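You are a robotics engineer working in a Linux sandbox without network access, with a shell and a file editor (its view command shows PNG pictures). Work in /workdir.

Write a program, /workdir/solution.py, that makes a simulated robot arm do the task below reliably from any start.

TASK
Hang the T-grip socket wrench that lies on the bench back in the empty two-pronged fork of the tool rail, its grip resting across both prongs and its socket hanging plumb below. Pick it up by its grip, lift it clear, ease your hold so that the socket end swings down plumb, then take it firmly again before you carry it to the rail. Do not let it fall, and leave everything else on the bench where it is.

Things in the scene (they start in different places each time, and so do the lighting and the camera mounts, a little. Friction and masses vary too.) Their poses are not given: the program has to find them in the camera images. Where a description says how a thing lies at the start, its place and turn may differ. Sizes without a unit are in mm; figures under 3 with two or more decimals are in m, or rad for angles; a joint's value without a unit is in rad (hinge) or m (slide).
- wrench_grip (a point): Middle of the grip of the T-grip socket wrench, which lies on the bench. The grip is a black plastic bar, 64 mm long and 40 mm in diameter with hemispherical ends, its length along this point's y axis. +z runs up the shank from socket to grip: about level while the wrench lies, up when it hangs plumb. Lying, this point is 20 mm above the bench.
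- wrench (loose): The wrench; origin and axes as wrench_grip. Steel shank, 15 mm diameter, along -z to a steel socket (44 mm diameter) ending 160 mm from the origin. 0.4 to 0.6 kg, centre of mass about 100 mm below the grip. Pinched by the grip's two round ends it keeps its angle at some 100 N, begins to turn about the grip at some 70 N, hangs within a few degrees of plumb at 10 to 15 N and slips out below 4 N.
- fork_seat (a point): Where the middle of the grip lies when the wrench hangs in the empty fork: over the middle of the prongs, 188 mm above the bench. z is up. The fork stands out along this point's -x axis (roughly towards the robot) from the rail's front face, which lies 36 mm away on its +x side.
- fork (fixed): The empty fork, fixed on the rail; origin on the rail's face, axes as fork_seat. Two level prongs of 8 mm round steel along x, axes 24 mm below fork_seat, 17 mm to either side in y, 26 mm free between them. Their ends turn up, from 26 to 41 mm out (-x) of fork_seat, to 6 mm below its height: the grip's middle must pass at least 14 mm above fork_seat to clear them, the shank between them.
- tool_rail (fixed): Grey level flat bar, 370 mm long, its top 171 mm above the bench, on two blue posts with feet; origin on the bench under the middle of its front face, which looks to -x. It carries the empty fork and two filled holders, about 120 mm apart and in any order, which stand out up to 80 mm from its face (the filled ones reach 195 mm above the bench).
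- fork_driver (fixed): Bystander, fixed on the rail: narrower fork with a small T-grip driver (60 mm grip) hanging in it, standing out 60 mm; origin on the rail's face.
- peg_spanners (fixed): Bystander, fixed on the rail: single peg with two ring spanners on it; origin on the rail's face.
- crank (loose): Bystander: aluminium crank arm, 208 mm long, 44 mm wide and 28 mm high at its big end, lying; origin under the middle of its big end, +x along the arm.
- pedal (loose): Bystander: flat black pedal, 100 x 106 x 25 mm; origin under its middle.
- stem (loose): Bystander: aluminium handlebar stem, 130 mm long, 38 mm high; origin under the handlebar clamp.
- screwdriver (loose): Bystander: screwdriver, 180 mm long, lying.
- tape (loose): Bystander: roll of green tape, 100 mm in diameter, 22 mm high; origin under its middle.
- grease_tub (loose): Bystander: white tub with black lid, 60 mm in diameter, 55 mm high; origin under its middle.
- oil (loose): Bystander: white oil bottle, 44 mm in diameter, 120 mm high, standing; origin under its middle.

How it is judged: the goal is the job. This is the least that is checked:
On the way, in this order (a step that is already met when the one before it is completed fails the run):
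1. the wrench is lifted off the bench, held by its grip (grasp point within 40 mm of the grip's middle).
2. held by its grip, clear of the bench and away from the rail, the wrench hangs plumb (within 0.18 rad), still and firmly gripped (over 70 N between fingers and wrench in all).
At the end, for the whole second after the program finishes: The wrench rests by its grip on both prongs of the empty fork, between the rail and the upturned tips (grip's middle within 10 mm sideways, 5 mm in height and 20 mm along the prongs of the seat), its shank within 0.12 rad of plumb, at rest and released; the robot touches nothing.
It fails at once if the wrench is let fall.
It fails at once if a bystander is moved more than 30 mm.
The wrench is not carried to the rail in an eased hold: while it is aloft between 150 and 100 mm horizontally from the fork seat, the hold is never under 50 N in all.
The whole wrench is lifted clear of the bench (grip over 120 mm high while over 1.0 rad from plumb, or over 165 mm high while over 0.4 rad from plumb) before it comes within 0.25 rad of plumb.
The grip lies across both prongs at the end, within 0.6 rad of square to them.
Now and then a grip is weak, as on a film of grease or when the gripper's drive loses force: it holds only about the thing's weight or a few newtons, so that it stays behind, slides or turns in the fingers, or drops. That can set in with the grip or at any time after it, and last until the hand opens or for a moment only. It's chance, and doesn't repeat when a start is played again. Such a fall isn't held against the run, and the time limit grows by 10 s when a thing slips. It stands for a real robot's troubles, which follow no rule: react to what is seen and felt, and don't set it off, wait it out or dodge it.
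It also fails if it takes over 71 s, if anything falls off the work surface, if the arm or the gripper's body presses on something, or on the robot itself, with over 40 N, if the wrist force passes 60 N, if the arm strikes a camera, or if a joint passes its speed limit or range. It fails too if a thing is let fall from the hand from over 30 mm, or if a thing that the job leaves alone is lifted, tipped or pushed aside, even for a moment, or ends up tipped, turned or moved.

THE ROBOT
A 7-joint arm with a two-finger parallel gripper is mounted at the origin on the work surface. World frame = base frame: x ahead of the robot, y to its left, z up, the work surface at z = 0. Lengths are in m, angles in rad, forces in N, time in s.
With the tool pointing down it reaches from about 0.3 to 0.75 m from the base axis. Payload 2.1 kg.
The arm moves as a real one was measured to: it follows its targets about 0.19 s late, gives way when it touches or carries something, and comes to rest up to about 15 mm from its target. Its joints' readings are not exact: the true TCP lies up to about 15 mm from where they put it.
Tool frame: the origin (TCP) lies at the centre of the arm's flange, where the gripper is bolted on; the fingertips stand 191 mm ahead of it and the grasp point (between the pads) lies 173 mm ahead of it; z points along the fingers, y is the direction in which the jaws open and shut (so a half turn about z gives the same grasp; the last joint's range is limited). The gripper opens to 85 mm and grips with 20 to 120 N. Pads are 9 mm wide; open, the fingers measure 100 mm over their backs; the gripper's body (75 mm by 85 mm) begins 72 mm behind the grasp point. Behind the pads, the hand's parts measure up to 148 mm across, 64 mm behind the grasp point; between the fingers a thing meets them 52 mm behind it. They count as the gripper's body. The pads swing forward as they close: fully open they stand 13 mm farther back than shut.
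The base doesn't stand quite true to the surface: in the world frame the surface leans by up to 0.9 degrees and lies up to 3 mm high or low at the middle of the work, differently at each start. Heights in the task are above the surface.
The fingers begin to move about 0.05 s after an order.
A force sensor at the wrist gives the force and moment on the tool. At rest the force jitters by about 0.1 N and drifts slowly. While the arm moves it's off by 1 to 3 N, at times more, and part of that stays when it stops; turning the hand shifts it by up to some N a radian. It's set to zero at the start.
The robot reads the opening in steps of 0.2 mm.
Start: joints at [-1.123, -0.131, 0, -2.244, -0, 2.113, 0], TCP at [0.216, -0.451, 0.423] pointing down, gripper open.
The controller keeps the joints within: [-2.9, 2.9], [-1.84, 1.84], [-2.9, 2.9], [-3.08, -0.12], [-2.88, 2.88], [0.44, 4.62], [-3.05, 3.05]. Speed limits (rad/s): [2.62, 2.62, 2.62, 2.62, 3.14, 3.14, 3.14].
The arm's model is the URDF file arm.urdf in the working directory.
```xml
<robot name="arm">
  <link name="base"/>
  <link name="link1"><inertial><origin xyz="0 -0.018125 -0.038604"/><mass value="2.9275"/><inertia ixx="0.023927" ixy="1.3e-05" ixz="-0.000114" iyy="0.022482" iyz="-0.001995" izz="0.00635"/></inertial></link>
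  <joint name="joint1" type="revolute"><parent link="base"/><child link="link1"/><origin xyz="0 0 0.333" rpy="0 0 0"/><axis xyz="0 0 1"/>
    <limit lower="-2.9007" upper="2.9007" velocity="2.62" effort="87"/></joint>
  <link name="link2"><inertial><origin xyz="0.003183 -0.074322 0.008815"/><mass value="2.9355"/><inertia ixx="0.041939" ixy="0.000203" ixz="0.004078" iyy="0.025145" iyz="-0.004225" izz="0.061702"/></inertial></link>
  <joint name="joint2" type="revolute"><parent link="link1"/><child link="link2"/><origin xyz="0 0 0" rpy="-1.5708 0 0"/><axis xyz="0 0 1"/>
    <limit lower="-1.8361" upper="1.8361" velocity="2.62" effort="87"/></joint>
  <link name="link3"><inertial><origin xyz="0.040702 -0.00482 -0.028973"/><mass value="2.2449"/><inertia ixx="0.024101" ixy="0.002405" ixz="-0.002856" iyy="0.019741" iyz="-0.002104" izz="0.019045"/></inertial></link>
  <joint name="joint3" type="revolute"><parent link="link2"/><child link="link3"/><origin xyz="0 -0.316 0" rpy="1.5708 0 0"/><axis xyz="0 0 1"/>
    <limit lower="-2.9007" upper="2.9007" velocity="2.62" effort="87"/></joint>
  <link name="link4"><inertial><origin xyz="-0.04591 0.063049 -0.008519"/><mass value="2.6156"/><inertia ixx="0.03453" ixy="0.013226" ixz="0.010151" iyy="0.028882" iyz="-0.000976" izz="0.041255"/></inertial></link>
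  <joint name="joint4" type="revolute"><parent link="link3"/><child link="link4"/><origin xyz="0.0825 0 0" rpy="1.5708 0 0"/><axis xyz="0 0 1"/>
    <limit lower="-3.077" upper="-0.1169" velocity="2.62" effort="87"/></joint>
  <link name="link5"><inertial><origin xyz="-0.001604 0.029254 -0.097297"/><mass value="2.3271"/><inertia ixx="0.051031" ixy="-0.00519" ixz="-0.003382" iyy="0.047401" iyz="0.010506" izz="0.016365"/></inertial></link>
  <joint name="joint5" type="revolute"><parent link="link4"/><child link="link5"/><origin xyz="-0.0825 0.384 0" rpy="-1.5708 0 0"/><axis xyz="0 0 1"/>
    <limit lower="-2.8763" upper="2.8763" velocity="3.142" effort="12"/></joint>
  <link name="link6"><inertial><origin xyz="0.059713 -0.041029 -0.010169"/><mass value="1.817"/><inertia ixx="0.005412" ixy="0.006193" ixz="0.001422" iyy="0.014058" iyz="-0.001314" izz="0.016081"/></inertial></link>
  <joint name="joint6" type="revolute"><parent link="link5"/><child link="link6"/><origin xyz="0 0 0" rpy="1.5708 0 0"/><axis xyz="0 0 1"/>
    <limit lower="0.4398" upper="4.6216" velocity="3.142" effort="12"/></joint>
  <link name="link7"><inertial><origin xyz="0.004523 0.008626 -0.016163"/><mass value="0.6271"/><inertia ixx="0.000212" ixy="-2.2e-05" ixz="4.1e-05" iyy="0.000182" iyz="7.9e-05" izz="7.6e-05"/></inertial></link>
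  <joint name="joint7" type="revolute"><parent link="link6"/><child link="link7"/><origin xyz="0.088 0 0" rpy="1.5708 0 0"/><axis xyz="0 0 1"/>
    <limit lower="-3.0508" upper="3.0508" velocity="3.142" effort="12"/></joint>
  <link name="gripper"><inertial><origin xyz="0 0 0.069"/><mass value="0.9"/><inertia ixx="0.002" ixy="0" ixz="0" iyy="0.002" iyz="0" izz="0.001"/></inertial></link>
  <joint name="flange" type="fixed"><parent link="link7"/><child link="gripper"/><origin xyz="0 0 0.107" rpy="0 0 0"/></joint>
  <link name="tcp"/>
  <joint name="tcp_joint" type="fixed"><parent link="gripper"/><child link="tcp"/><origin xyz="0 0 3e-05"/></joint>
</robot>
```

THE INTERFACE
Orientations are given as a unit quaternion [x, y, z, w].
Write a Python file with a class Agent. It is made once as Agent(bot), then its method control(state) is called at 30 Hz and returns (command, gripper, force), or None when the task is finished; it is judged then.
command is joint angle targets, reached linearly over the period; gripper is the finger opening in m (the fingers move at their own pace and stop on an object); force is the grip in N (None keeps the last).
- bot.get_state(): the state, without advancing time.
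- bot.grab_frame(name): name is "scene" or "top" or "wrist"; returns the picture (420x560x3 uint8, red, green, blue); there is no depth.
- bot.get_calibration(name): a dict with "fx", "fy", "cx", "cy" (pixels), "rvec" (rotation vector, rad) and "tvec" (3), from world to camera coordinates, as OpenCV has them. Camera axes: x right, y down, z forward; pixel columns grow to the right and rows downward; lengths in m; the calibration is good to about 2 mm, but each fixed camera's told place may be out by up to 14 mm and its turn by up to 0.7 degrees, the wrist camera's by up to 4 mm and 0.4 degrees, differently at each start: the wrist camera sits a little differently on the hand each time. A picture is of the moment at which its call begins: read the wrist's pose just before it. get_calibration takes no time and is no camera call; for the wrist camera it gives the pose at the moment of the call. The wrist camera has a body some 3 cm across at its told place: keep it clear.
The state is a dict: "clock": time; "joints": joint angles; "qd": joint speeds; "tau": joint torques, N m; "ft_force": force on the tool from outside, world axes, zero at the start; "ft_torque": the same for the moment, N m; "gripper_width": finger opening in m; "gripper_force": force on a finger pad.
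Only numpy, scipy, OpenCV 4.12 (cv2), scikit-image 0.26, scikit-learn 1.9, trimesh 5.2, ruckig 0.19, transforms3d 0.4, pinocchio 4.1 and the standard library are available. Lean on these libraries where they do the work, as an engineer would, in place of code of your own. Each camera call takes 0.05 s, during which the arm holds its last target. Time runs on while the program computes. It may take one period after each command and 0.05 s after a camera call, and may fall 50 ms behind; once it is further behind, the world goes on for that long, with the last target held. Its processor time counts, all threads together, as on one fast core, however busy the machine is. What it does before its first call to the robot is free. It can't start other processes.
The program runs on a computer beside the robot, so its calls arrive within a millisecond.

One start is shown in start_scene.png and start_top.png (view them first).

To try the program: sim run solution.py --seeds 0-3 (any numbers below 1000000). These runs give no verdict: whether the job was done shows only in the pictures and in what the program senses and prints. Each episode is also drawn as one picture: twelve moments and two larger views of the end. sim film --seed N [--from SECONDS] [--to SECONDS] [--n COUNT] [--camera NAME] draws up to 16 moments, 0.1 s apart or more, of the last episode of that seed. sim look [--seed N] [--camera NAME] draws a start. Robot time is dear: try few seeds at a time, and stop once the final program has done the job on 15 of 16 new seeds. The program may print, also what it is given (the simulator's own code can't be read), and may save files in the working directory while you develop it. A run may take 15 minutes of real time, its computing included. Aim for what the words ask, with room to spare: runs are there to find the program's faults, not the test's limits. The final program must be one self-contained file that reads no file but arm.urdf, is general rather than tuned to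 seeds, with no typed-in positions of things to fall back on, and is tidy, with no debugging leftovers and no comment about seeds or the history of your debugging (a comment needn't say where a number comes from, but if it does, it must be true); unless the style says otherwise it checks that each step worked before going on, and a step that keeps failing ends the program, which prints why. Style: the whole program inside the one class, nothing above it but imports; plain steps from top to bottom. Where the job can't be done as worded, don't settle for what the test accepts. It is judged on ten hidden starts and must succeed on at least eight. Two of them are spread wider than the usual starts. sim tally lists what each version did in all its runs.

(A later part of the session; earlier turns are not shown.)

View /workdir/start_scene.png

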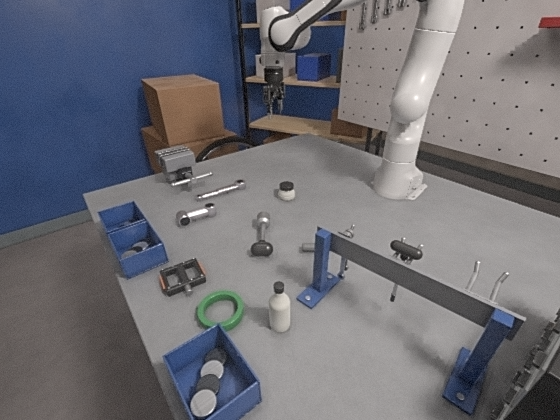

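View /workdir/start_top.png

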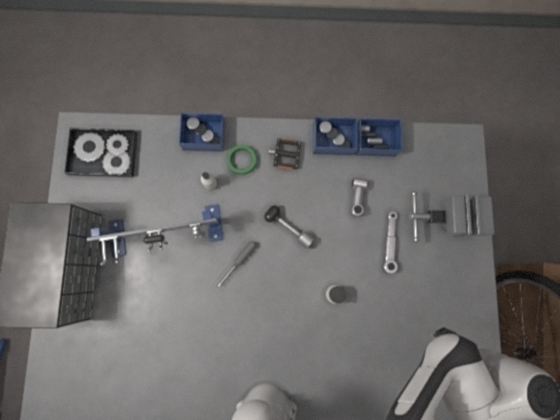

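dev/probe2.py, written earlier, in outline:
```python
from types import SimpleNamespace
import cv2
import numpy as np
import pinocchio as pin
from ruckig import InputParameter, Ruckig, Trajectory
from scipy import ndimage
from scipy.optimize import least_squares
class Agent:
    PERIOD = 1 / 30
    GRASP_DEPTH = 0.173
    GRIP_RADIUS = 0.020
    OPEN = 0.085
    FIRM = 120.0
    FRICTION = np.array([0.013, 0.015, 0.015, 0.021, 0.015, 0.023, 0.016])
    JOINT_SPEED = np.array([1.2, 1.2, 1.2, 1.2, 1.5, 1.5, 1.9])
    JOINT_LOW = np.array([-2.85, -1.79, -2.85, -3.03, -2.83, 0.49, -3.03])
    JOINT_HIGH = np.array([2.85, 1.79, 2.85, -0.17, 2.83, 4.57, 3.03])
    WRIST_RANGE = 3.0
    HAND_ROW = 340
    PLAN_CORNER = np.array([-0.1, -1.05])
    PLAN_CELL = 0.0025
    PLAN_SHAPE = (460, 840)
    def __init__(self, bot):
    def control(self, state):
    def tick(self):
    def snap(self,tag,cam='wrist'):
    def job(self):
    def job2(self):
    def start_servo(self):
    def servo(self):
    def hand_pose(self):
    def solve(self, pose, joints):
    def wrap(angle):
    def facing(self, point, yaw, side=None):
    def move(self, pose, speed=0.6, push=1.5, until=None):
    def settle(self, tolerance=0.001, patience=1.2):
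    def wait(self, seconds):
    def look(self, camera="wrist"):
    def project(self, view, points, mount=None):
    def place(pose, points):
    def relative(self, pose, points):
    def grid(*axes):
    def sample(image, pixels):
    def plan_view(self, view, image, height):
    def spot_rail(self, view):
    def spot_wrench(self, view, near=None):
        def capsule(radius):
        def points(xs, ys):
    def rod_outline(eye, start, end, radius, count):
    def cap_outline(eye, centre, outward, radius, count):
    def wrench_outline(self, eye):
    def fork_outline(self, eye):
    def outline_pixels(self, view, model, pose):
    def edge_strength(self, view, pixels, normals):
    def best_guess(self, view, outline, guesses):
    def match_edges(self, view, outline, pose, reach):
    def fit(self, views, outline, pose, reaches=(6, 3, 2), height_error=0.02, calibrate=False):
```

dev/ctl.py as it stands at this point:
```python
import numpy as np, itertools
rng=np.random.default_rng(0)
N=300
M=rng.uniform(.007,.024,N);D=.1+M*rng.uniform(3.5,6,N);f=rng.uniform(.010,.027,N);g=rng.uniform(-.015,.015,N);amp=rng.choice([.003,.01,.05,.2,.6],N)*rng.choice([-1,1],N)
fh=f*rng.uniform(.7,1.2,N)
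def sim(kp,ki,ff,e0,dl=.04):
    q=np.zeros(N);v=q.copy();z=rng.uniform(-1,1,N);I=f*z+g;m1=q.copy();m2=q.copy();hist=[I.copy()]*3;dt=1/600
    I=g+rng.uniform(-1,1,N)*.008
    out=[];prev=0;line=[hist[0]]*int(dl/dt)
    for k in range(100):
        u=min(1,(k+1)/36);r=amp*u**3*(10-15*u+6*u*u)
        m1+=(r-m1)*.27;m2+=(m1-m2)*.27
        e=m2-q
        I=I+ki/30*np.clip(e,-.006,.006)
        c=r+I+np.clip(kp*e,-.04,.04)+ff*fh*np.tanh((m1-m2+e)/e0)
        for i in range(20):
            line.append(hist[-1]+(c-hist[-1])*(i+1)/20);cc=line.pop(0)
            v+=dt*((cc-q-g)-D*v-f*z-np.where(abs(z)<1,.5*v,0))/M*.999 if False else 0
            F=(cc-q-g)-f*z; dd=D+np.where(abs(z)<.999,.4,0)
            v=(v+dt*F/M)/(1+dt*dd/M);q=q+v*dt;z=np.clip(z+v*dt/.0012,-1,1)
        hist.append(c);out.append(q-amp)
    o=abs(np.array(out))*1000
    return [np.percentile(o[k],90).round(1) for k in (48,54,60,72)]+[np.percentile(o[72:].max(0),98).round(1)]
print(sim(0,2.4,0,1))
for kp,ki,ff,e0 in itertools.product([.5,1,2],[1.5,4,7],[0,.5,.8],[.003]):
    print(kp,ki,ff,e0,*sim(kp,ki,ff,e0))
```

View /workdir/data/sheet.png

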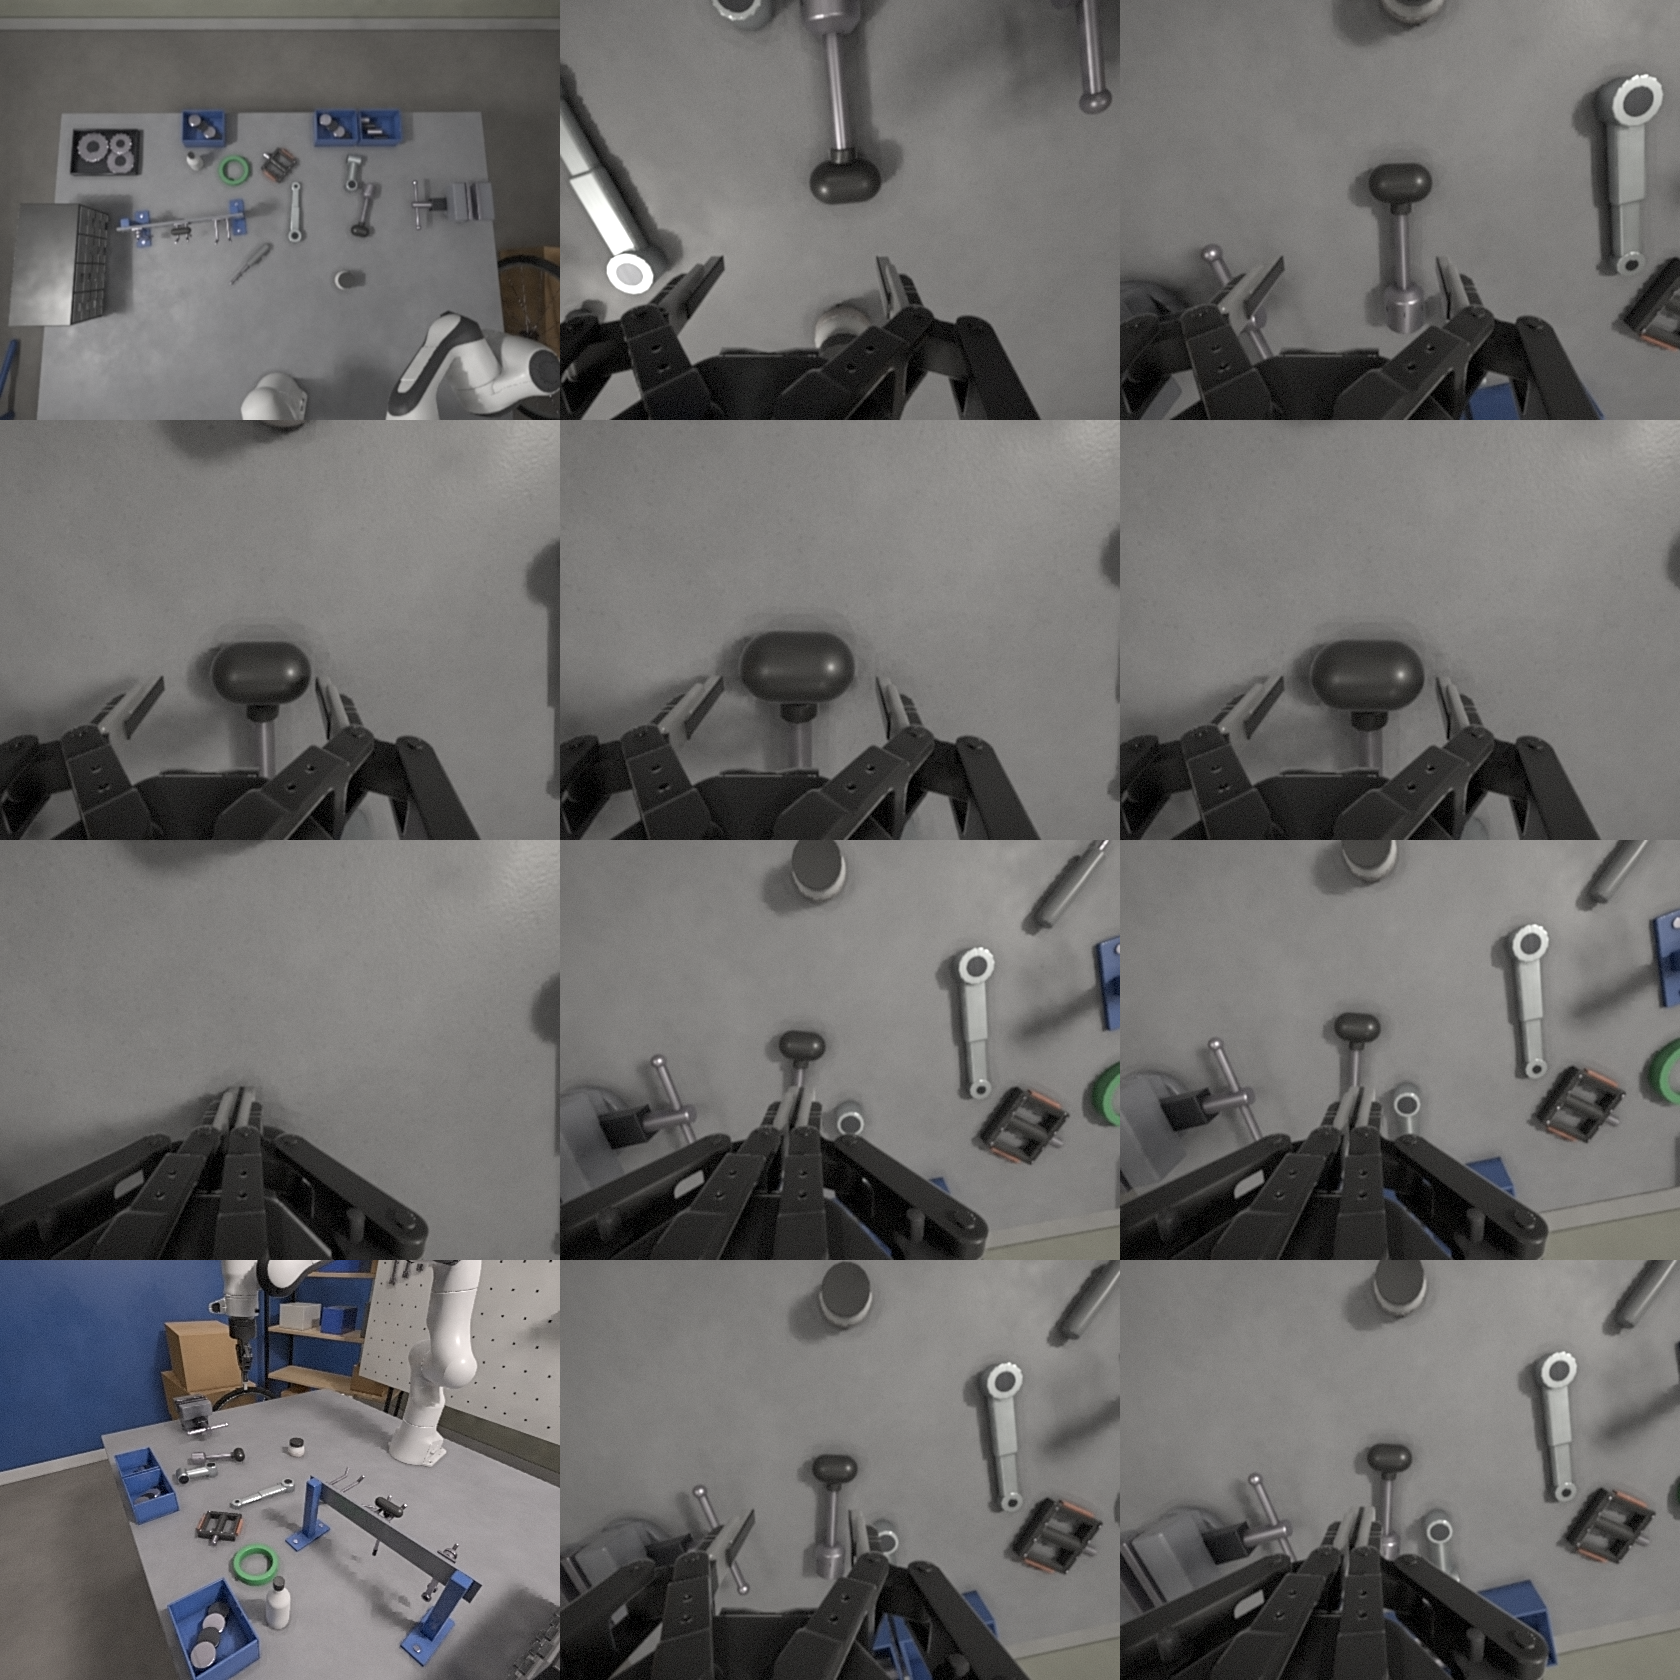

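```bash
cd /workdir; cp data/p2.pkl data/p2_osc.pkl; cat > dev/ident2.py <<'E'
import pickle,numpy as np,sys
from types import SimpleNamespace
from scipy.optimize import least_squares
np.set_printoptions(precision=4,suppress=True,linewidth=200)
sys.path.insert(0,'dev'); from probe2 import Agent
log,sh=pickle.load(open('data/p2_osc.pkl','rb'))
a=Agent(SimpleNamespace(get_state=lambda:log[0]));a.state=log[0];a.start_servo()
C=[]
for l in log:
    a.state=l;a.joints=a.solve(l['goal'],a.joints);a.yielding=12.7<l['clock']<13.75;C.append(a.servo())
t2=np.array([l['clock'] for l in log]);Q2=np.array([l['joints'] for l in log]);C2=np.array(C);T2=np.array([l['tau'] for l in log])
log1,_=pickle.load(open('data/p1_s4.pkl','rb'))
t1=np.array([l['clock'] for l in log1]);Q1=np.array([l['joints'] for l in log1]);C1=np.array([l['cmd'] for l in log1])
m=(t2>17.6)&(t2<23.2)
for j in range(7):
    f=np.linspace(8,14,200);X=lambda y:np.exp(-1j*np.outer(f,t2[m]))@((y-y.mean())*np.hanning(m.sum()))/m.sum()*4
    q,c=X(Q2[m,j]),X(C2[m,j]);k=abs(q).argmax();print(j+1,f[k],abs(q[k]),abs(c[k]),np.degrees(np.angle(q[k]/c[k])))
pickle.dump((t1,Q1,C1,t2,Q2,C2),open('data/id.pkl','wb'))
dt=1/240
def sim(P,t,C,q0):
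    # P: (n,7) delay,tau,M,D,f,g,x0
    ts=np.arange(t[0],t[-1],dt); tt=np.c_[t,t+1/30-1e-4].ravel(); cc=np.c_[np.r_[C[0],C[:-1]],C].ravel(); tt=np.maximum.accumulate(tt)
    U=np.array([np.interp(ts-p[0],tt,cc) for p in P]).T
    d,tau,M,D,f,g,x0=P.T
    q=np.full(len(P),q0);v=q*0;z=q*0;u=U[0].copy();o=np.zeros_like(U)
    for i in range(len(ts)):
        u+=(U[i]-u)*(dt/(tau+dt))
        v=(v+dt*(u-q-g-f*z)/M)/(1+dt*D/M);q=q+v*dt
        z=(z+v*dt/x0)/(1+abs(v)*dt/x0);o[i]=q
    return np.array([np.interp(t,ts,o[:,k]) for k in range(len(P))])
for j in [0,1,2,3,5,6]:
    m2=t2<11.2; m1=t1<(4 if j==6 else 99)
    def R(P): return np.c_[sim(P,t1[m1],C1[m1,j],Q1[0,j])-Q1[m1,j],sim(P,t2[m2],C2[m2,j],Q2[0,j])-Q2[m2,j]]
    sc=np.array([.05,.05,.005,.05,.01,.01,.001])
    def J(x):
        r=R(np.vstack([x,x+np.diag(sc*.01)]));return ((r[1:]-r[0])/(sc*.01)[:,None]).T
    r=least_squares(lambda x:R(x[None])[0],[.08,.04,.006,.06,.015,0,.001],J,bounds=([0,0,.0005,.005,0,-.03,.0002],[.3,.3,.05,.3,.05,.03,.01]),x_scale=sc,max_nfev=30,loss='soft_l1',f_scale=.003)
    print(j+1,r.x,np.sqrt(np.mean(r.fun**2)))
E
python dev/ident2.py
```

```text
1 11.678391959798995 0.040686996244590774 0.04700604040088045 -174.48488772510316
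2 11.135678391959798 0.025068943646596717 0.045624411980140174 -174.6826770050037
3 11.708542713567839 0.025057781464260395 0.045641773381436525 -174.46306394479427
4 11.195979899497488 0.029409015581775864 0.051246860626966886 -174.68871414938533
5 11.768844221105528 1.570980707412662e-05 7.242478338852363e-05 -173.02263475258678
6 11.165829145728644 0.03326321306791094 0.053347933862240564 -173.46184121638024
7 11.708542713567839 0.040564961004269824 0.049366529491699944 -174.64811136992773
1 [0.0884 0.0422 0.005  0.0498 0.0136 0.0021 0.0015] 0.004320889767554974
2 [ 0.15    0.0001  0.0053  0.1113  0.0195 -0.0121  0.0079] 0.008610064109341625
3 [ 0.0927  0.0195  0.0041  0.094   0.0124 -0.0008  0.0002] 0.0061525272144307575
4 [ 0.1709  0.      0.0038  0.0662  0.026  -0.0006  0.009 ] 0.008697629521881248
6 [ 0.1261  0.0329  0.0029  0.0274  0.024  -0.0021  0.0034] 0.006577129552200004
7 [ 0.0181  0.1651  0.0068  0.0227  0.0102 -0.0043  0.0002] 0.009250456098900456
```

```bash
cd /workdir; cat > dev/ctl.py <<'E'
import numpy as np, itertools
rng=np.random.default_rng(0)
N=400
M=rng.uniform(.003,.006,N);D=rng.uniform(.035,.1,N);f=rng.uniform(.010,.027,N);dl=rng.uniform(.1,.15,N);g0=rng.uniform(-.01,.01,N)
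amp=rng.choice([.002,.005,.015,.05,.2],N)*rng.choice([-1,1],N);gs=rng.uniform(-.05,.05,N);x0=rng.choice([.0002,.001,.003],N)
fh=f*rng.uniform(.75,1.3,N);z0=rng.choice([-1.,1.],N);e0=rng.normal(0,.002,N)
def sim(ki,ff,xc,dead=0,old=False):
    dt=1/600;q=e0.copy();v=q*0;z=z0.copy();zc=z0.copy();I=f*z+g0+e0-ff*fh*zc
    c=I+ff*fh*zc;line=np.tile(c,(2400,1));nd=(dl/dt).astype(int);n=100;refs=[q*0]*8;up=I.copy();out=[];m1=q*0;m2=q*0
    for k in range(100):
        u=min(1,(k+1)/24);r=amp*u**3*(10-15*u+6*u*u)
        refs.append(r);e=np.mean(refs[-9:-5],0)-q
        mv=abs(refs[-1]-refs[-9])
        I=I+ki/30*np.sign(e)*np.clip(abs(e)-dead,0,.02)/(1+(mv/.04)**2)
        du=r+I-up;up=r+I
        zc=np.clip(zc+du/xc,-1,1)
        cn=up+ff*fh*zc
        if old:
            m1+=(r-m1)*.27;m2+=(m1-m2)*.27;e=m2-q;cn=r+np.clip(1.5*e,-.03,.03)+.6*fh*np.tanh(e/.003)
        for i in range(20):
            line[n]=c+(cn-c)*(i+1)/20;cc=line[n-nd,np.arange(N)];n+=1
            kf=f/x0*(1-z*np.sign(v))/2
            v=(v+dt*(cc-q-g0-gs*q-f*z)/M)/(1+dt*(D+np.where(abs(z)<.9,.15,0))/M);q=q+v*dt
            z=np.clip(z+v*dt/x0,-1,1)
        c=cn;out.append(q-amp)
    o=abs(np.array(out))*1000
    return [np.percentile(o[k],85).round(1) for k in (33,39,45,54,69)]+[np.percentile(o[69:].max(0),99).round(1)]
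print('old',*sim(0,0,1,old=True)); print('int',*sim(2.4,0,1))
for ki,ff,xc in itertools.product([1.5,2.5,3.5],[.6,.75,.9],[.001,.002,.004]):
    print(ki,ff,xc,*sim(ki,ff,xc,.0004))
E
python dev/ctl.py
```

```text
old 12.5 9.0 10.3 10.4 10.6 60.2
int 15.2 12.5 10.2 5.4 3.2 9.8
1.5 0.6 0.001 9.0 7.0 5.2 3.6 1.9 7.2
1.5 0.6 0.002 9.1 6.9 5.2 3.5 1.9 7.2
1.5 0.6 0.004 9.1 7.0 5.3 3.6 2.1 7.1
1.5 0.75 0.001 5.8 4.4 3.4 2.4 1.3 6.0
1.5 0.75 0.002 5.9 4.5 3.5 2.4 1.4 6.0
1.5 0.75 0.004 6.1 5.0 3.7 2.7 1.6 6.2
1.5 0.9 0.001 4.3 3.6 2.9 2.1 1.3 7.0
1.5 0.9 0.002 4.8 3.6 3.0 2.2 1.4 7.4
1.5 0.9 0.004 5.3 4.5 3.7 3.0 2.2 10.0
2.5 0.6 0.001 7.1 4.4 2.6 1.8 1.0 4.4
2.5 0.6 0.002 7.0 4.4 2.6 1.8 1.0 4.4
2.5 0.6 0.004 7.0 4.6 2.7 1.8 1.1 4.4
2.5 0.75 0.001 4.4 2.7 2.0 1.1 0.6 3.0
2.5 0.75 0.002 4.4 2.9 2.0 1.1 0.7 2.8
2.5 0.75 0.004 4.8 3.3 2.5 1.8 1.0 5.1
2.5 0.9 0.001 4.2 2.8 2.5 1.2 0.8 7.4
2.5 0.9 0.002 3.8 3.0 2.5 1.5 0.9 9.1
2.5 0.9 0.004 4.9 3.6 3.0 2.3 1.9 12.6
3.5 0.6 0.001 5.3 3.5 3.2 2.4 1.7 4.2
3.5 0.6 0.002 5.5 3.5 3.2 2.4 1.8 4.3
3.5 0.6 0.004 5.5 3.5 3.3 2.5 1.8 4.3
3.5 0.75 0.001 4.0 2.8 2.2 1.5 1.1 3.5
3.5 0.75 0.002 4.2 2.9 2.2 1.8 1.2 3.6
3.5 0.75 0.004 4.5 3.2 2.9 2.2 1.7 5.8
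3.5 0.9 0.001 4.6 3.2 2.6 1.9 1.3 8.7
3.5 0.9 0.002 3.8 3.7 2.8 2.2 1.6 10.8
3.5 0.9 0.004 4.6 4.0 3.1 3.7 2.6 14.7
```

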